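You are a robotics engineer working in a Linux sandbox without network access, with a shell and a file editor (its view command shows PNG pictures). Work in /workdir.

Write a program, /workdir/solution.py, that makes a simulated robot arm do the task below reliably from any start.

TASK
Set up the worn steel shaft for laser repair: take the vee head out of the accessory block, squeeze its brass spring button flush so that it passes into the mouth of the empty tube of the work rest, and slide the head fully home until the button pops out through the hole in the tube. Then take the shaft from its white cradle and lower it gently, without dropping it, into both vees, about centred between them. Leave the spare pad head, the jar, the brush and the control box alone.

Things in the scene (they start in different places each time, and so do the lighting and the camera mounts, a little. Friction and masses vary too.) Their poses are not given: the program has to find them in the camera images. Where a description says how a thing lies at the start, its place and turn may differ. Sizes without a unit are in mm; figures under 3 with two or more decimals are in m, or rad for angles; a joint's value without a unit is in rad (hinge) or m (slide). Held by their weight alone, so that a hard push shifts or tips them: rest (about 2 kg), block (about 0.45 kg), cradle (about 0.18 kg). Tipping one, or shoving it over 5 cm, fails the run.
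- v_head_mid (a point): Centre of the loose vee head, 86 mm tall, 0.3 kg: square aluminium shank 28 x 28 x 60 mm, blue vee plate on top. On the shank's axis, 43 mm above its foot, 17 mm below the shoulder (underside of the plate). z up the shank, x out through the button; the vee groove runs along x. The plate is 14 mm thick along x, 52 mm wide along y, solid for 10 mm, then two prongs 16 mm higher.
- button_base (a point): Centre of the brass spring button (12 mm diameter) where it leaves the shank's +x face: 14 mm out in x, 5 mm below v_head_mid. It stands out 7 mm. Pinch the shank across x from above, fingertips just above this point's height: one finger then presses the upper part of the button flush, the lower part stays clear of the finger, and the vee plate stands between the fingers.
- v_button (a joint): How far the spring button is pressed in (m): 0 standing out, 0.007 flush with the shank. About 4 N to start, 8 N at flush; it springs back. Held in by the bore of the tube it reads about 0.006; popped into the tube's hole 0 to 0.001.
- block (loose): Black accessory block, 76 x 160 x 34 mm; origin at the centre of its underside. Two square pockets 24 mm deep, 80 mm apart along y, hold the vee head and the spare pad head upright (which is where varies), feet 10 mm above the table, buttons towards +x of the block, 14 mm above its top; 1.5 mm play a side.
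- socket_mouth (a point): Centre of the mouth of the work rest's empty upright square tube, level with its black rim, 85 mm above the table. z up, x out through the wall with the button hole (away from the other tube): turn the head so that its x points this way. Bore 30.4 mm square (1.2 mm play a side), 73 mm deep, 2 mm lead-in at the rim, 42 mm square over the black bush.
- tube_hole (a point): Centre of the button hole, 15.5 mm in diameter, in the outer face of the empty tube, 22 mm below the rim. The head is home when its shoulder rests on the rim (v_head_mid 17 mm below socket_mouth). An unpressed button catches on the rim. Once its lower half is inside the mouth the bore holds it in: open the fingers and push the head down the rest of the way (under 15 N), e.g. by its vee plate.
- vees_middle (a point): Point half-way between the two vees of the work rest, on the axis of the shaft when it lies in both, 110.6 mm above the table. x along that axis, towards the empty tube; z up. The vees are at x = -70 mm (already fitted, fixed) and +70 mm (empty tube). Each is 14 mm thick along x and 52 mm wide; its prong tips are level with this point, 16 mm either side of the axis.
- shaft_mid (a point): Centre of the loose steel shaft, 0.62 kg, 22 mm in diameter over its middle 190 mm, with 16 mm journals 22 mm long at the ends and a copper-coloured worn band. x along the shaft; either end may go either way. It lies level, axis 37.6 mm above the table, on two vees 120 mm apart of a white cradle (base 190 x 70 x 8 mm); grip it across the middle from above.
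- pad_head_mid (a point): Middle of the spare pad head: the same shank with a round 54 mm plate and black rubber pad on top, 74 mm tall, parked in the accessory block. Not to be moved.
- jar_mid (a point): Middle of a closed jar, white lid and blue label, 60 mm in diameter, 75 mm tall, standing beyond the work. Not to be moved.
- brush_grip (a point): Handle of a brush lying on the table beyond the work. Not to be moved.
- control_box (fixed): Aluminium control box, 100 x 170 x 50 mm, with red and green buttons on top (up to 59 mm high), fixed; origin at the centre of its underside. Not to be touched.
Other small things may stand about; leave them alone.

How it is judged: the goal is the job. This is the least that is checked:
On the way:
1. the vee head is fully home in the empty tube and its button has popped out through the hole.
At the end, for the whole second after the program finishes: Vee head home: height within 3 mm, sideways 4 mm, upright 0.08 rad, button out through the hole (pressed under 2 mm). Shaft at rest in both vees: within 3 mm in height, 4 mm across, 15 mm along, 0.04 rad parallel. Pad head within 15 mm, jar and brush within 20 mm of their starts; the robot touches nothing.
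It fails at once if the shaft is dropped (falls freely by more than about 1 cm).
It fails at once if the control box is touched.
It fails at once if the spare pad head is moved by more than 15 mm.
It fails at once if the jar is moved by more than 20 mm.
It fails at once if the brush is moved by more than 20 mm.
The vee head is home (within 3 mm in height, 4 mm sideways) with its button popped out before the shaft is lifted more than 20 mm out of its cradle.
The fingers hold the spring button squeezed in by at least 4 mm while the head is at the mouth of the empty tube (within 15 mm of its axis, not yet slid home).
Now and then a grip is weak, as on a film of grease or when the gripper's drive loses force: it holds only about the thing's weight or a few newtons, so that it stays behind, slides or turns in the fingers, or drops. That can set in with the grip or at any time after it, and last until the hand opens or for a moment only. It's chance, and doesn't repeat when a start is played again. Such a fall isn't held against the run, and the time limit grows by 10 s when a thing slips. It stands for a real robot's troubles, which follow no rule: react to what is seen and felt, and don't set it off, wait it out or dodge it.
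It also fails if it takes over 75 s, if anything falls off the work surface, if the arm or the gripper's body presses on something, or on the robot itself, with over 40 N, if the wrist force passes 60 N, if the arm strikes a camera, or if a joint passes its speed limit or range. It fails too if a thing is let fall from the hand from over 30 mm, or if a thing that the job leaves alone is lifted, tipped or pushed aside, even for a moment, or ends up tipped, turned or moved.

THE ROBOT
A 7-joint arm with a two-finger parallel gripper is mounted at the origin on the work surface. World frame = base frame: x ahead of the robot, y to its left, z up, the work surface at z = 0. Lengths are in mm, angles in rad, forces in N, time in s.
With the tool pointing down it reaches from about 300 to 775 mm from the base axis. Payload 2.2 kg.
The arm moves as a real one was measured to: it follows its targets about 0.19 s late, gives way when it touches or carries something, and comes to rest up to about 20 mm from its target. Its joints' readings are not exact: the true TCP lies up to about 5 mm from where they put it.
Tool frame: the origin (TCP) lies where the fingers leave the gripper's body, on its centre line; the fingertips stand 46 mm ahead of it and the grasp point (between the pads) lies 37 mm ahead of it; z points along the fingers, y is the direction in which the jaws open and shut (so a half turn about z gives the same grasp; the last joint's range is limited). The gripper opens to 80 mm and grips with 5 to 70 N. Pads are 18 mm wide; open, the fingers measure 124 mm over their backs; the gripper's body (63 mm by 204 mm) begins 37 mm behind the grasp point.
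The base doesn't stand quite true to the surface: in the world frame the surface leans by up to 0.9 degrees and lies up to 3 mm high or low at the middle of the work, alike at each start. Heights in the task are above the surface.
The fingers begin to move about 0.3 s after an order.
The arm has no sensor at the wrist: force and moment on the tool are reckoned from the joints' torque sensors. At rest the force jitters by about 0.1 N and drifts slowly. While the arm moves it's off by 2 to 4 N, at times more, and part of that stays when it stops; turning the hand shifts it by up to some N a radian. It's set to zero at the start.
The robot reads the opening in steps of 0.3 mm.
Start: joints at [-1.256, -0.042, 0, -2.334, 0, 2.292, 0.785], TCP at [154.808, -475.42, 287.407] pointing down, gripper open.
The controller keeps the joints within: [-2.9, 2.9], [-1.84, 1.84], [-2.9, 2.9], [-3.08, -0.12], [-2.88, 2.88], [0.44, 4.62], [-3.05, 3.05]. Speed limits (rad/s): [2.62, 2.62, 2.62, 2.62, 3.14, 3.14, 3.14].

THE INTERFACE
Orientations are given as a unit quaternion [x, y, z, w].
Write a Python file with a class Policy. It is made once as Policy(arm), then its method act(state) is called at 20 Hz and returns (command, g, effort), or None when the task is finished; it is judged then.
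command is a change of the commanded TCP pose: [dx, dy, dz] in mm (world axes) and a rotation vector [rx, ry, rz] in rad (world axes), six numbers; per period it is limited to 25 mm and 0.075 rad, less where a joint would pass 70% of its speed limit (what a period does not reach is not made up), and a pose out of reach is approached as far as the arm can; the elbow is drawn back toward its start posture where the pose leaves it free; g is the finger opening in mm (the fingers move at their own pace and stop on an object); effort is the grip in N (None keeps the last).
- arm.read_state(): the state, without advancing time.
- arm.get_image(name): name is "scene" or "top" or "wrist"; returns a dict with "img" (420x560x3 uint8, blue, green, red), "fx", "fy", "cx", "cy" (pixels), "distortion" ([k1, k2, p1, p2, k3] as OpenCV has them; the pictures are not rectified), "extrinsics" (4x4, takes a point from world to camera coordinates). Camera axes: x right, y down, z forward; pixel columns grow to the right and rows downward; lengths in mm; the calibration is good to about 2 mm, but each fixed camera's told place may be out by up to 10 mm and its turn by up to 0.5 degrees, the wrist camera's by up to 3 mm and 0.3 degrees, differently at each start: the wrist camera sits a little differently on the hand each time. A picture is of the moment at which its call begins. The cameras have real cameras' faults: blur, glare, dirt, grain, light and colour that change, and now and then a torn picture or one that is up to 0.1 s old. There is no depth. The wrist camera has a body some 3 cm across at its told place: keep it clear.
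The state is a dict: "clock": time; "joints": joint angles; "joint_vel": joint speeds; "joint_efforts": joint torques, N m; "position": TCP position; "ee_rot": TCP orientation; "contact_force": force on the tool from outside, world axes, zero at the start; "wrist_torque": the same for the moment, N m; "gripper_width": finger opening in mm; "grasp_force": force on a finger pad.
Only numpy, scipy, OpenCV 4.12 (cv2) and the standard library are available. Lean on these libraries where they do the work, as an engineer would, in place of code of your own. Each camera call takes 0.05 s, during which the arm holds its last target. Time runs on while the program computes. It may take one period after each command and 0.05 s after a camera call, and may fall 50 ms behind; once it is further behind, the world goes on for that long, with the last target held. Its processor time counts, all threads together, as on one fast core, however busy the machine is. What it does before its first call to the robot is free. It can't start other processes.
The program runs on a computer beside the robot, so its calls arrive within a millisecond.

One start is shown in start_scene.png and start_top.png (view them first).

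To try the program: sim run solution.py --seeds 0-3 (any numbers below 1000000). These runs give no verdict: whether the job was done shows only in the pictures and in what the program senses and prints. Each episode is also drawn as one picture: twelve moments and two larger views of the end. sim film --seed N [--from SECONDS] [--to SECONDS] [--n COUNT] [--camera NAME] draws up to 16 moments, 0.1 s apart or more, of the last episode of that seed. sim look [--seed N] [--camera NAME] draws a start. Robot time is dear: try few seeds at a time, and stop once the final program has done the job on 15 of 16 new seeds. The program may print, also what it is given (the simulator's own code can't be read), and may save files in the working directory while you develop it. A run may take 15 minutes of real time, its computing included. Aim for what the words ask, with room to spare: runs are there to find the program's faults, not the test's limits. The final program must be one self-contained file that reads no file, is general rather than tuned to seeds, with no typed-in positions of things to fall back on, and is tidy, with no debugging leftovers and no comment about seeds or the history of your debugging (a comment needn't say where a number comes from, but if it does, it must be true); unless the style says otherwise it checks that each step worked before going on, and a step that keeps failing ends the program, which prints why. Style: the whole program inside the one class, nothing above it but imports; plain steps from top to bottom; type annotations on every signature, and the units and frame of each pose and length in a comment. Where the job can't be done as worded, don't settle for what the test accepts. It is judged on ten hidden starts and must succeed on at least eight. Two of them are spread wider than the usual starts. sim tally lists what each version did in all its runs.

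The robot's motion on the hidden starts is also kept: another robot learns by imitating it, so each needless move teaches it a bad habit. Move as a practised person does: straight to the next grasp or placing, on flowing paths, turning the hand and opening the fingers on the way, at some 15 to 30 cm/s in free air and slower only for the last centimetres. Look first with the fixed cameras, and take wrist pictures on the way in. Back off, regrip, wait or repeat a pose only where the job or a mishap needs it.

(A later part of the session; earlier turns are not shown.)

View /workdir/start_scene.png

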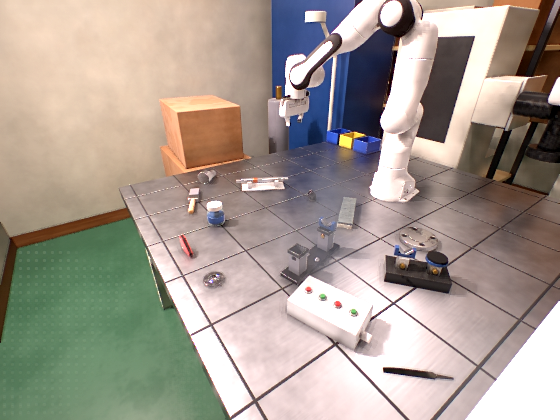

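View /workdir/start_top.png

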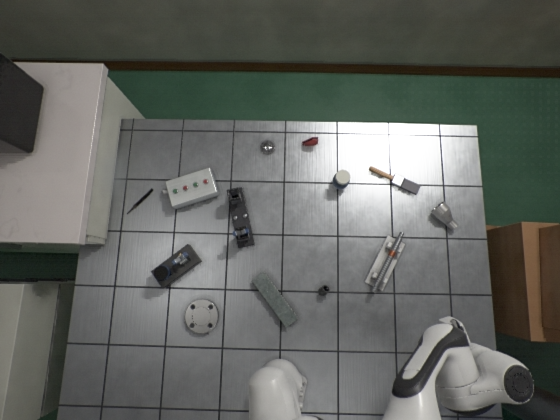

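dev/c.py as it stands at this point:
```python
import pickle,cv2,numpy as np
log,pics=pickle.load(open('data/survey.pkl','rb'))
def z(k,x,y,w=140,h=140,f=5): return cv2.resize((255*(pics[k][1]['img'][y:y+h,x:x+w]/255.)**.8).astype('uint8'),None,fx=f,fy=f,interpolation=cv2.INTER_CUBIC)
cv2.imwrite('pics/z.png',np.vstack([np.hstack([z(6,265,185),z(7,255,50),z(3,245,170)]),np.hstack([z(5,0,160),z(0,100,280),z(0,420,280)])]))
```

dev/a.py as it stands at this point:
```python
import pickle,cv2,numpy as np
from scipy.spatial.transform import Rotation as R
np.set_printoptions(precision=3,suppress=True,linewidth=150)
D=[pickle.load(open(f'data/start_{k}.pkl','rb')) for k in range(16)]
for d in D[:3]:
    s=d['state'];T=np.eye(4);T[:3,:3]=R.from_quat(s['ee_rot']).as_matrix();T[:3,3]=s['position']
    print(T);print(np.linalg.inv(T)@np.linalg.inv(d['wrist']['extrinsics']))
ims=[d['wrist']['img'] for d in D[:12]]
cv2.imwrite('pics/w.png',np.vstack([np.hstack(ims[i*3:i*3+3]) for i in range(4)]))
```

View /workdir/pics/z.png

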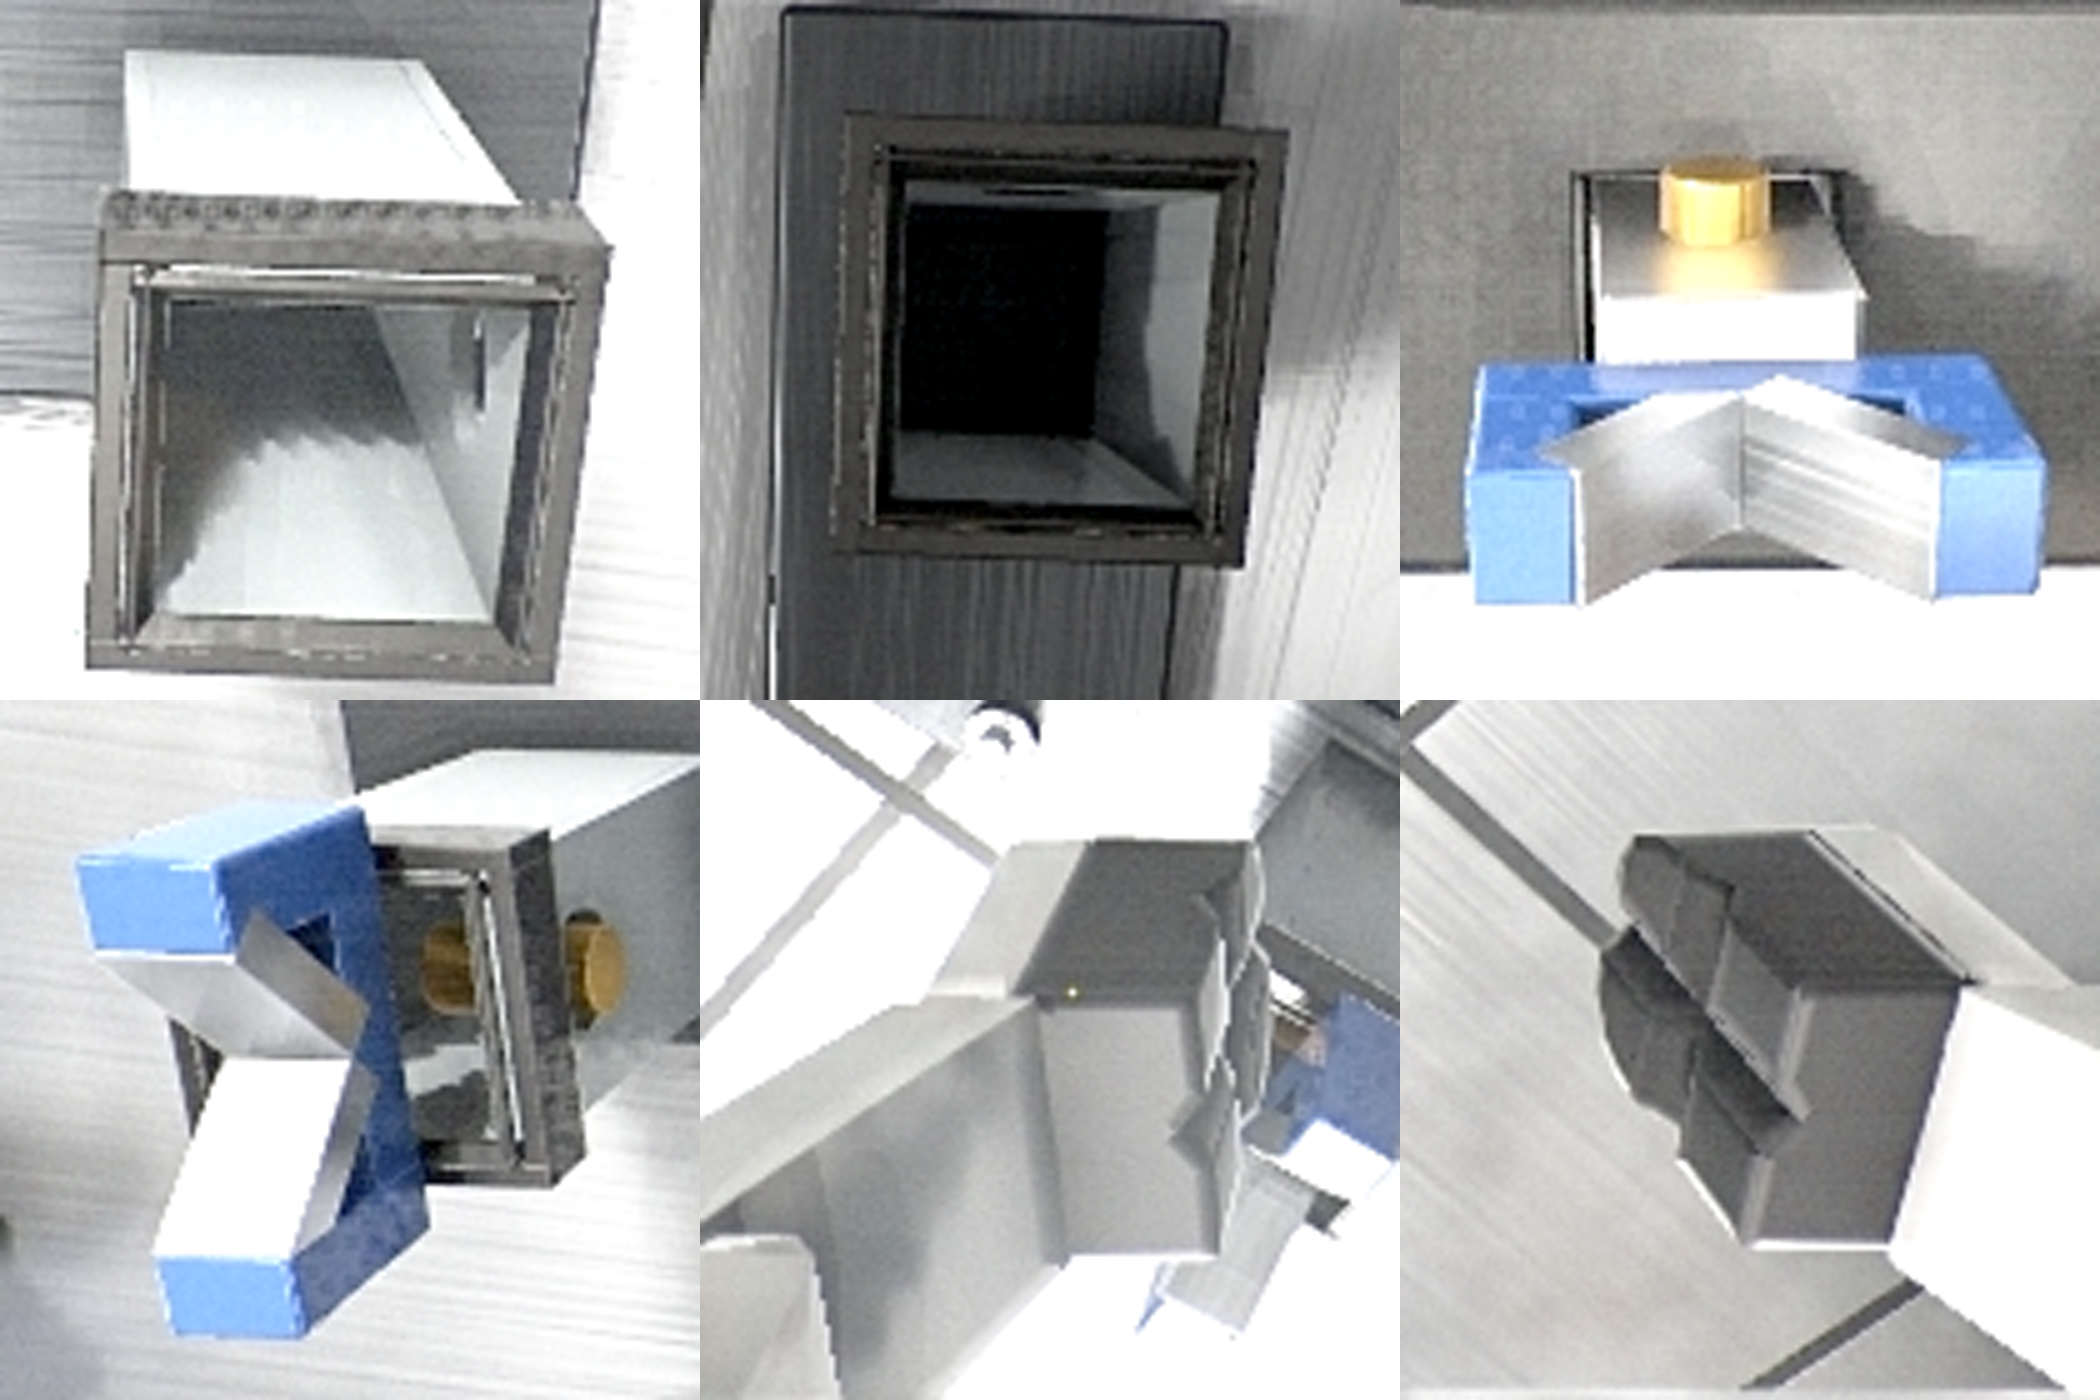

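```bash
cd /workdir; cat > dev/vis.py <<'E'
import cv2
import numpy as np
from scipy.spatial.transform import Rotation


class Vis:
    def __init__(self):
        self.maps = {}
        self.models = self.build_models()

    @staticmethod
    def pose(xyz, yaw=0.0):
        c, s = np.cos(yaw), np.sin(yaw)
        return np.array([[c, -s, 0, xyz[0]], [s, c, 0, xyz[1]], [0, 0, 1, xyz[2]], [0, 0, 0, 1.0]])

    @staticmethod
    def heading(pose):
        return float(np.arctan2(pose[1, 0], pose[0, 0]))

    @staticmethod
    def moved(pose, step):
        out = pose.copy()
        out[:3, 3] += step[:3]
        out[:3, :3] = Rotation.from_rotvec(step[3:]).as_matrix() @ pose[:3, :3]
        return out

    def build_models(self):
        def ring(x, y, z, hx, hy):
            c = [(x - hx, y - hy, z), (x + hx, y - hy, z), (x + hx, y + hy, z), (x - hx, y + hy, z)]
            return list(zip(c, c[1:] + c[:1]))

        def box(x, y, hx, hy, z0, z1):
            low, high = ring(x, y, z0, hx, hy), ring(x, y, z1, hx, hy)
            return low + high + [(a[0], b[0]) for a, b in zip(low, high)], [(x - hx, y - hy, z0, x + hx, y + hy, z1)]

        def disc(x, y, z, r):
            c = [(x + r * np.cos(a), y + r * np.sin(a), z) for a in np.linspace(0, 2 * np.pi, 25)]
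            return list(zip(c, c[1:])), []

        def vee(x, z):
            side = [(-26, 0), (26, 0), (26, 26), (16, 26), (0, 10), (-16, 26), (-26, 26)]
            edges = [((x + s, a[0], z + a[1]), (x + s, b[0], z + b[1]))
                     for s in (-7, 7) for a, b in zip(side, side[1:] + side[:1])]
            edges += [((x - 7, y, z + h), (x + 7, y, z + h)) for y, h in side]
            return edges, [(x - 7, y0, z, x + 7, y1, z + h) for y0, y1, h in
                           ((-26, 26, 10), (-26, -16, 26), (16, 26, 26), (-16, -8, 18), (8, 16, 18))]

        def model(*parts):
            points, tangents = [], []
            for a, b in np.array([e for edges, _ in parts for e in edges], float):
                length = np.linalg.norm(b - a)
                n = max(1, round(min(length / 4, 4 + length / 10)))
                points += [a + (b - a) * (i + 0.5) / n for i in range(n)]
                tangents += [(b - a) / length] * n
            return {"points": np.array(points), "tangents": np.array(tangents), "radii": np.zeros(len(points)),
                    "solids": np.array([s for _, solids in parts for s in solids], float).reshape(-1, 6)}

        head = [box(0, 0, 14, 14, -43, 17), vee(0, 17)]
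        block = [box(0, 40, 38, 80, -53, -19), disc(0, 80, 28, 27), ([], [(-22, 58, 22, 22, 102, 27)])]
        rest = [box(-70, 0, 100, 30, -85, -73), box(0, 0, 18.5, 18.5, -73, -8), box(0, 0, 21, 21, -8, 0),
                (ring(0, 0, 0, 17.2, 17.2), []),
                box(-140, 0, 18.5, 18.5, -73, -8), box(-140, 0, 21, 21, -8, 0), vee(-140, 0)]
        shaft = model(([((-95, 0, 0), (95, 0, 0))] * 2 + [((16, 0, 0), (38, 0, 0))] * 4, []))
        return {"head": model(*head), "block": model(*head, *block), "rest": model(*rest)}

    def picture(self, name, shot):
        matrix = np.array([[shot["fx"], 0, shot["cx"]], [0, shot["fy"], shot["cy"]], [0, 0, 1]])
        if name not in self.maps:
            self.maps[name] = cv2.initUndistortRectifyMap(matrix, np.asarray(shot["distortion"]), None, matrix,
                                                          shot["img"].shape[1::-1], cv2.CV_32FC1)
        image = cv2.remap(shot["img"], *self.maps[name], cv2.INTER_LINEAR, borderMode=cv2.BORDER_REPLICATE)
        logs = cv2.LUT(image, np.log(np.arange(256, dtype=np.float32) + 30))
        mix = np.array([[0.25, 0.5, 0.25], [-0.7, 0, 0.7]], np.float32)
        colour = cv2.GaussianBlur(cv2.transform(logs, mix), (0, 0), 0.7)
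        return {"colour": colour, "matrix": matrix, "camera": np.linalg.inv(shot["extrinsics"]), "image": image}

    @staticmethod
    def project(view, points):
        p = (points - view["camera"][:3, 3]) @ view["camera"][:3, :3] @ view["matrix"].T
        return p[..., :2] / np.maximum(p[..., 2:], 1.0)

    def outline(self, view, model, pose):
        eye = (view["camera"][:3, 3] - pose[:3, 3]) @ pose[:3, :3]
        side = np.cross(model["tangents"], eye - model["points"])
        local = model["points"] + side * (model["radii"] / np.linalg.norm(side, axis=1))[:, None]
        ray = 1 / (eye - local + 1e-9)[:, None]
        a = (model["solids"][:, :3] + 0.2 - local[:, None]) * ray
        b = (model["solids"][:, 3:] - 0.2 - local[:, None]) * ray
        hidden = (np.minimum(a, b).max(2).clip(0) < np.maximum(a, b).min(2)).any(1)
        arms = local @ pose[:3, :3].T
        points = arms + pose[:3, 3]
        pixels = self.project(view, points)
        along = self.project(view, points + model["tangents"] @ pose[:3, :3].T) - pixels
        shift = np.stack([self.project(view, points + e) - pixels for e in np.eye(3)], 2)
        length = np.linalg.norm(along, axis=1)
        keep = ~hidden & (length > 0.25 * np.linalg.norm(shift, axis=1).max(1))
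        keep &= (pixels > 4).all(1) & (pixels < np.array(view["colour"].shape[1::-1]) - 5).all(1)
        jacobian = np.concatenate([shift, np.cross(arms[:, None], shift)], 2)
        return pixels[keep], (along / (length[:, None] + 1e-9))[keep], jacobian[keep]

    @staticmethod
    def edge_field(view, blur):
        key = ("field", blur)
        if key not in view:
            colour = cv2.GaussianBlur(view["colour"], (0, 0), blur)
            gx, gy = (cv2.Sobel(colour, cv2.CV_32F, *d, scale=0.125 * (0.7 + blur)) for d in ((1, 0), (0, 1)))
            total = np.ones((1, 2), np.float32)
            xx, yy, xy = (cv2.transform(g, total) for g in (gx * gx, gy * gy, gx * gy))
            power = xx + yy
            power += 4 * np.median(power[::8, ::8]) + 0.03 ** 2
            view[key] = cv2.merge([(yy - xx) / power, -2 * xy / power]).view(np.complex64)[..., 0]
        return view[key]

    def search(self, view, model, pose, reach, turns, blur):
        field = self.edge_field(view, blur)
        height, width = field.shape
        step = (0.5 + 0.7 * blur) * np.linalg.norm(view["camera"][:3, 3] - pose[:3, 3]) / view["matrix"][0, 0]
        line = np.arange(-(reach // step), reach // step + 1) * step
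        grid = np.stack(np.meshgrid(line, line)).reshape(2, -1).astype(np.float32)
        best = (-1.0, pose)
        for turn in turns:
            turned = pose @ self.pose((0, 0, 0), turn)
            pixels, along, jacobian = self.outline(view, model, turned)
            if len(pixels) < 20:
                continue
            at = ((pixels + 0.5).astype(np.float32)[..., None] + jacobian[:, :, :2].astype(np.float32) @ grid).astype(np.int32)
            found = field.take(at[:, 1].clip(0, height - 1) * width + at[:, 0].clip(0, width - 1))
            scores = (((along[:, 0] - 1j * along[:, 1]) ** 2).astype(np.complex64) @ found).real / len(pixels)
            if scores.max() > best[0]:
                best = (float(scores.max()), self.moved(turned, np.r_[grid[:, scores.argmax()], 0, 0, 0, 0]))
        return best

    def refine(self, view, model, pose, slack, widths=(4, 2.5, 1.5, 1.0, 1.0)):
        pixels, along, jacobian = self.outline(view, model, pose)
        if len(pixels) < 20:
            return 0.0, pose
        normal = along[:, ::-1] * (1, -1)
        rows = np.einsum("nk,nkj->nj", normal, jacobian)
        offsets = np.arange(-11, 11.1, 0.5)
        at = pixels[:, None] + normal[:, None] * offsets[:, None]
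        profile = sum(cv2.remap(view["colour"], (at + along[:, None] * s).astype(np.float32), None, cv2.INTER_LINEAR,
                                borderMode=cv2.BORDER_REPLICATE) for s in (-3, -1.5, 0, 1.5, 3)) / 5
        slope = np.linalg.norm(profile[:, 2:] - profile[:, :-2], axis=2)
        before, here, after = slope[:, :-2], slope[:, 1:-1], slope[:, 2:]
        floor = 2.5 * np.median(slope) + 0.015
        strength = np.where((here >= before) & (here > after), here ** 2 / (here ** 2 + floor ** 2), 0)
        place = offsets[2:-2] + 0.25 * (after - before) / np.maximum(2 * here - before - after, 1e-6)
        step, index = np.zeros(6), np.arange(len(pixels))
        for width in np.repeat(widths, 2):
            pull = strength * np.exp(-0.5 * ((place - (rows @ step)[:, None]) / width) ** 2)
            pick = pull.argmax(1)
            weight = pull[index, pick]
            weighted = rows.T * weight / 2.0 ** 2
            step = np.linalg.solve(weighted @ rows + np.diag(np.asarray(slack, float) ** -2.0), weighted @ place[index, pick])
        return float(weight.mean()), self.moved(pose, step)
E
cat > dev/t1.py <<'E'
import pickle,cv2,numpy as np,time,sys
sys.path.insert(0,'dev')
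from vis import *
np.set_printoptions(precision=2,suppress=True,linewidth=170)
V=Vis()
def draw(view,m,P,f=2):
    im=cv2.resize((255*(view['image']/255.)**.7).astype('uint8'),None,fx=f,fy=f,interpolation=cv2.INTER_CUBIC)
    px,al,_=V.outline(view,m,P)
    for p,a in zip(px,al): cv2.line(im,tuple(np.int32(((p-a*1.5+.5)*f-.5)*16)),tuple(np.int32(((p+a*1.5+.5)*f-.5)*16)),(0,0,255),1,cv2.LINE_AA,4)
    return im
if __name__=='__main__':
  log,pics=pickle.load(open('data/survey.pkl','rb'))
  ims=[]
  for k in range(9):
    t=time.process_time()
    v=V.picture('wrist',pics[k][1])
    t1=time.process_time()
    n,P=('block',V.pose((471,-209,53),-2.43)) if k<5 else ('rest',V.pose((570,-44,85),.11))
    s,P=V.search(v,V.models[n],P,20,np.arange(-3,4)*.025,2.5)
    t2=time.process_time()
    s2,P=V.refine(v,V.models[n],P,(5,5,5,.015,.015,.05))
    s2,P=V.refine(v,V.models[n],P,(5,5,5,.015,.015,.05),(1.5,1))
    print(k,n,round(s,2),round(s2,2),P[:3,3],np.degrees(Rotation.from_matrix(P[:3,:3]).as_euler('ZYX')),np.array([t1-t,t2-t1,time.process_time()-t2])*1e3)
    ims.append(draw(v,V.models[n],P))
  cv2.imwrite('pics/z.png',np.vstack([np.hstack([ims[1],ims[3]]),np.hstack([ims[5],ims[7]])]))
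E
OMP_NUM_THREADS=1 OPENBLAS_NUM_THREADS=1 python3 dev/t1.py
```

View /workdir/pics/z.png

```text
0 block 0.63 0.75 [ 465.53 -213.34   57.6 ] [-139.89   -0.26    0.51] [24.13 41.42 11.55]
1 block 0.65 0.67 [ 465.2  -212.99   56.79] [-139.74   -0.2    -0.19] [ 10.04 231.53  13.12]
2 block 0.61 0.61 [ 465.36 -213.05   57.27] [-139.66   -0.19   -0.18] [  7.56 198.35  11.  ]
3 block 0.58 0.64 [ 466.96 -213.69   58.12] [-139.81   -0.45    0.4 ] [11.18 33.54  9.59]
4 block 0.68 0.68 [ 467.99 -212.65   57.39] [-139.77   -0.39    0.12] [ 8.68 63.61  9.8 ]
5 rest 0.62 0.58 [569.1  -49.86  88.76] [ 5.67  0.43 -1.11] [ 12.38 310.06  16.14]
6 rest 0.57 0.59 [569.4  -49.33  88.34] [ 5.66 -0.27 -1.5 ] [   7.51 1297.2    15.89]
7 rest 0.59 0.57 [566.33 -53.77  86.29] [4.74 0.59 0.01] [12.27 48.04 12.91]
8 rest 0.59 0.55 [567.13 -49.32  88.02] [ 5.85 -0.49  0.67] [ 9.05 89.62 10.75]
```

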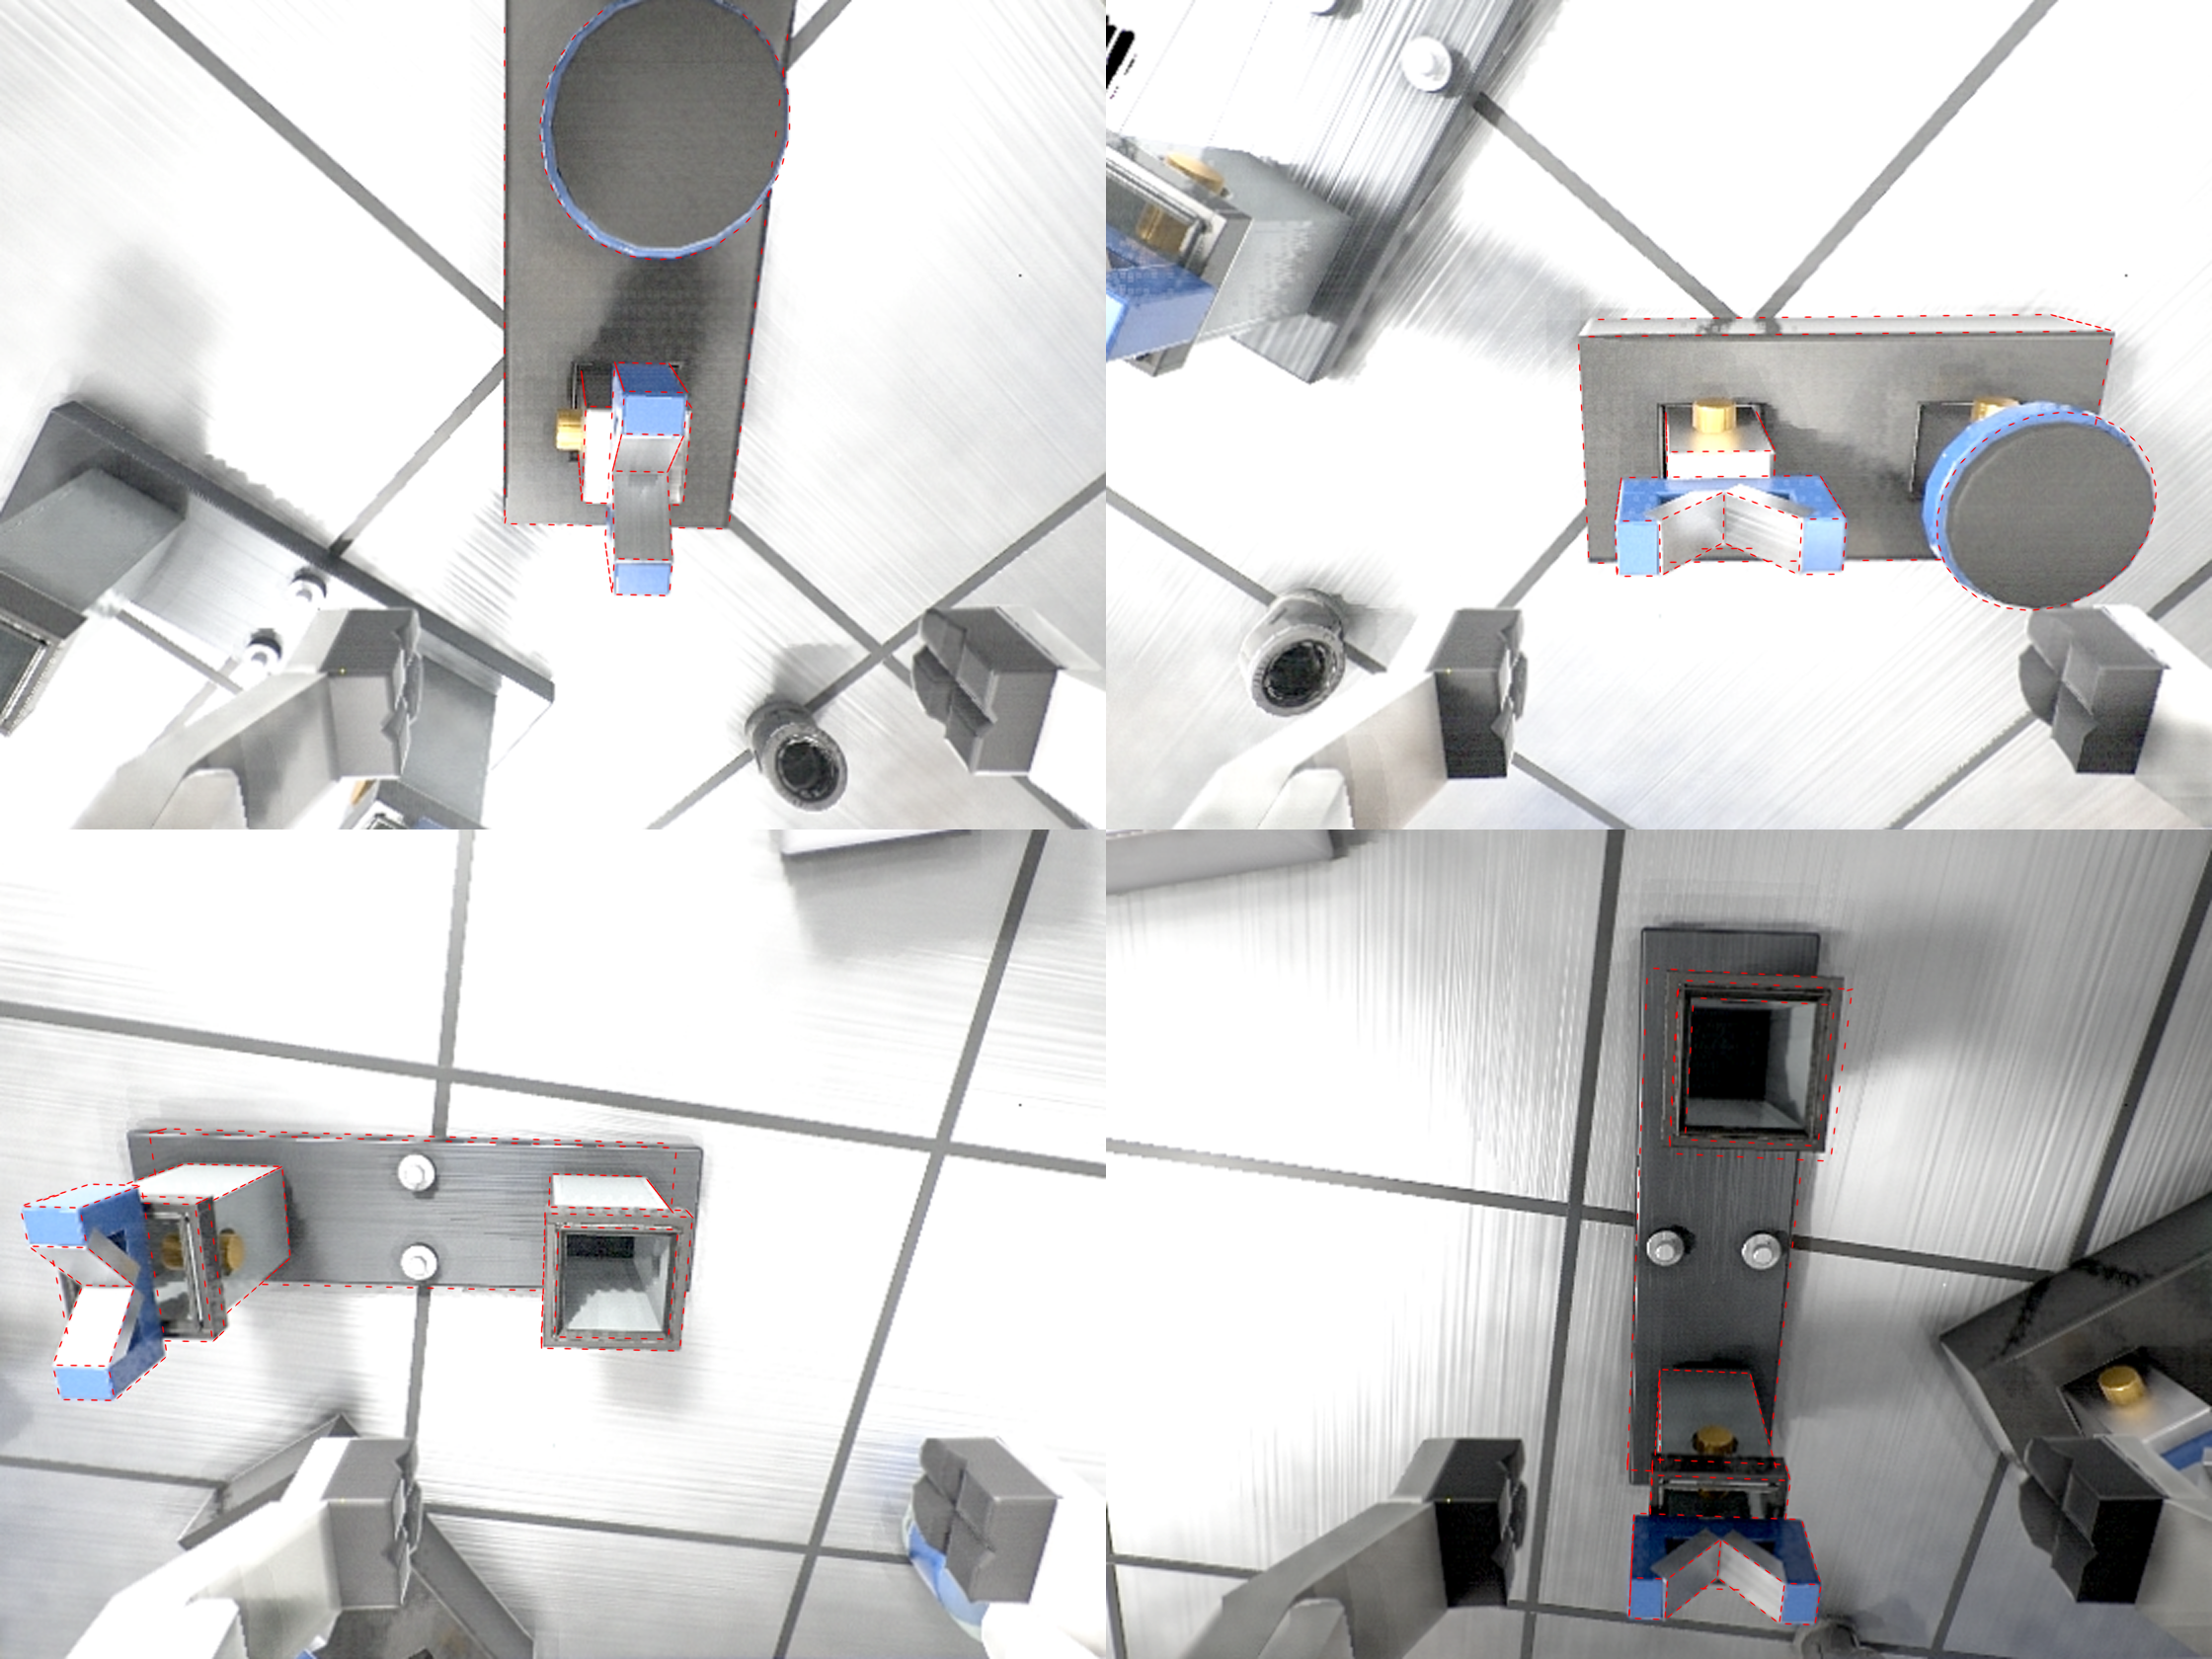

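```bash
cd /workdir; export OMP_NUM_THREADS=1 OPENBLAS_NUM_THREADS=1
python3 - <<'E'
import re
s=open('dev/vis.py').read()
s=s.replace("def build_models(self):","def build_models(self, L=110, W=30, T=18.2, H=8, B=73, I=17.2, P=27, J=15.2):")
s=s.replace("""box(-70, 0, 100, 30, -85, -73), box(0, 0, 18.5, 18.5, -73, -8), box(0, 0, 21, 21, -8, 0),
                (ring(0, 0, 0, 17.2, 17.2), []),
                box(-140, 0, 18.5, 18.5, -73, -8), box(-140, 0, 21, 21, -8, 0), vee(-140, 0)]""","""box(-70, 0, L, W, -85, -B), box(0, 0, T, T, -B, -H), box(0, 0, 21, 21, -H, 0),
                (ring(0, 0, 0, I, I), []),
                box(-140, 0, T, T, -B, -H), box(-140, 0, 21, 21, -H, 0), vee(-140, 0)]""").replace("disc(0, 80, 28, 27)","disc(0, 80, P, 27)")
open('dev/vis.py','w').write(s)
E
cat > dev/t2.py <<'E'
from t1 import *
log,pics=pickle.load(open('data/survey.pkl','rb'))
vs=[V.picture('wrist',p[1]) for p in pics]
sl=(5,5,5,.015,.015,.05);Ps={}
for k in (5,6,7,8):
    s,P=V.search(vs[k],V.models['rest'],V.pose((568,-49,88),.1),8,np.arange(-3,4)*.012,2)
    for i in range(2): s,P=V.refine(vs[k],V.models['rest'],P,sl)
    Ps[k]=P;print(k,s,P[:3,3],np.degrees(Rotation.from_matrix(P[:3,:3]).as_euler('ZYX')))
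for nm,vals in dict(L=np.arange(107,113,.5),W=np.arange(28,32,.5),T=np.arange(17,20,.4),H=np.arange(5,12,1),B=np.arange(71,78,1),I=np.arange(15,19,.4)).items():
    print(nm,[(round(float(x),1),round(float(np.mean([V.refine(vs[k],m,Ps[k],sl,(1,.7))[0] for k in Ps])),3)) for x in vals for m in [V.build_models(**{nm:x})['rest']]])
cv2.imwrite('pics/z.png',np.vstack([np.hstack([draw(vs[k],V.models['rest'],Ps[k]) for k in kk]) for kk in ((5,6),(7,8))]))
# shaft measurements
def back(v,u,w,z):
    d=v['camera'][:3,:3]@np.linalg.inv(v['matrix'])@[u,w,1];c=v['camera'][:3,3];return c+d*(z-c[2])/d[2]
D=[pickle.load(open(f'data/start_{k}.pkl','rb')) for k in range(16)]
ims=[]
for k in (0,4,8,9): ims.append(V.picture('wrist',D[k]['wrist'])['image'])
s=D[0]['state'];T=np.eye(4);T[:3,:3]=Rotation.from_quat(s['ee_rot']).as_matrix();T[:3,3]=s['position']
v=V.picture('wrist',D[0]['wrist']);C=np.linalg.inv(T)@v['camera']
def bx(u,w,x):
    raw=cv2.undistortPoints(np.array([[[u,w]]],float),v['matrix'],D[0]['wrist']['distortion']).ravel()
    d=C[:3,:3]@np.r_[raw,1];return C[:3,3]+d*(x-C[0,3])/d[0]
for (X,Y,x) in [(1010,843,1),(1090,841,1),(1250,841,1),(920,997,1),(1025,995,1),(1200,995,1),(1065,1255,-1),(1218,1253,-1)]: print('L',bx(100+(X-700)/5-.5,280+(Y-700)/5-.5,9*x))
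for (X,Y,x) in [(1635,836,1),(1810,830,1),(1875,828,1),(1795,990,1),(1960,985,1),(2065,982,1),(1745,1245,-1),(1890,1243,-1)]: print('R',bx(420+(X-1400)/5-.5,280+(Y-700)/5-.5,9*x))
for (u,w) in [(309,24),(309,63),(309,151),(309,180),(306,330),(306,349)]: print(back(vs[9],u,w,40))
E
python3 dev/t2.py
```

View /workdir/pics/z.png

```text
5 0.6177986710607569 [569.   -49.54  89.28] [ 5.78  0.05 -1.14]
6 0.6512483091612546 [569.46 -49.27  88.33] [ 5.6   0.06 -1.44]
7 0.6508442954437963 [567.71 -51.04  89.6 ] [ 5.73 -0.22 -0.17]
8 0.6009748657992592 [567.16 -49.38  88.18] [ 5.82 -0.53  0.1 ]
L [(107.0, 0.528), (107.5, 0.535), (108.0, 0.538), (108.5, 0.546), (109.0, 0.545), (109.5, 0.551), (110.0, 0.559), (110.5, 0.555), (111.0, 0.542), (111.5, 0.534), (112.0, 0.531), (112.5, 0.529)]
W [(28.0, 0.537), (28.5, 0.546), (29.0, 0.559), (29.5, 0.572), (30.0, 0.559), (30.5, 0.52), (31.0, 0.491), (31.5, 0.473)]
T [(17.0, 0.489), (17.4, 0.515), (17.8, 0.556), (18.2, 0.559), (18.6, 0.521), (19.0, 0.485), (19.4, 0.467), (19.8, 0.457)]
H [(5.0, 0.543), (6.0, 0.547), (7.0, 0.548), (8.0, 0.559), (9.0, 0.575), (10.0, 0.573), (11.0, 0.565)]
B [(71.0, 0.542), (72.0, 0.552), (73.0, 0.559), (74.0, 0.556), (75.0, 0.545), (76.0, 0.531), (77.0, 0.52)]
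I [(15.0, 0.586), (15.4, 0.561), (15.8, 0.549), (16.2, 0.555), (16.6, 0.566), (17.0, 0.557), (17.4, 0.556), (17.8, 0.554), (18.2, 0.557), (18.6, 0.541)]
L [  9.   -52.34  40.58]
L [  9.   -47.6   40.84]
L [  9.   -38.    40.93]
L [  9.   -52.48  26.72]
L [  9.   -47.04  26.93]
L [  9.   -37.9   27.02]
L [ -9.   -46.98  27.44]
L [ -9.   -38.44  27.64]
R [ 9.   39.35 41.12]
R [ 9.   50.36 41.69]
R [ 9.   54.45 41.89]
R [ 9.   40.45 27.13]
R [ 9.   49.39 27.52]
R [ 9.   55.1  27.78]
R [-9.   41.84 28.04]
R [-9.  50.1 28.2]
[505.54 335.61  40.  ]
[483.85 333.21  40.  ]
[429.43 327.17  40.  ]
[409.59 324.97  40.  ]
[287.45 313.83  40.  ]
[269.21 311.86  40.  ]
```

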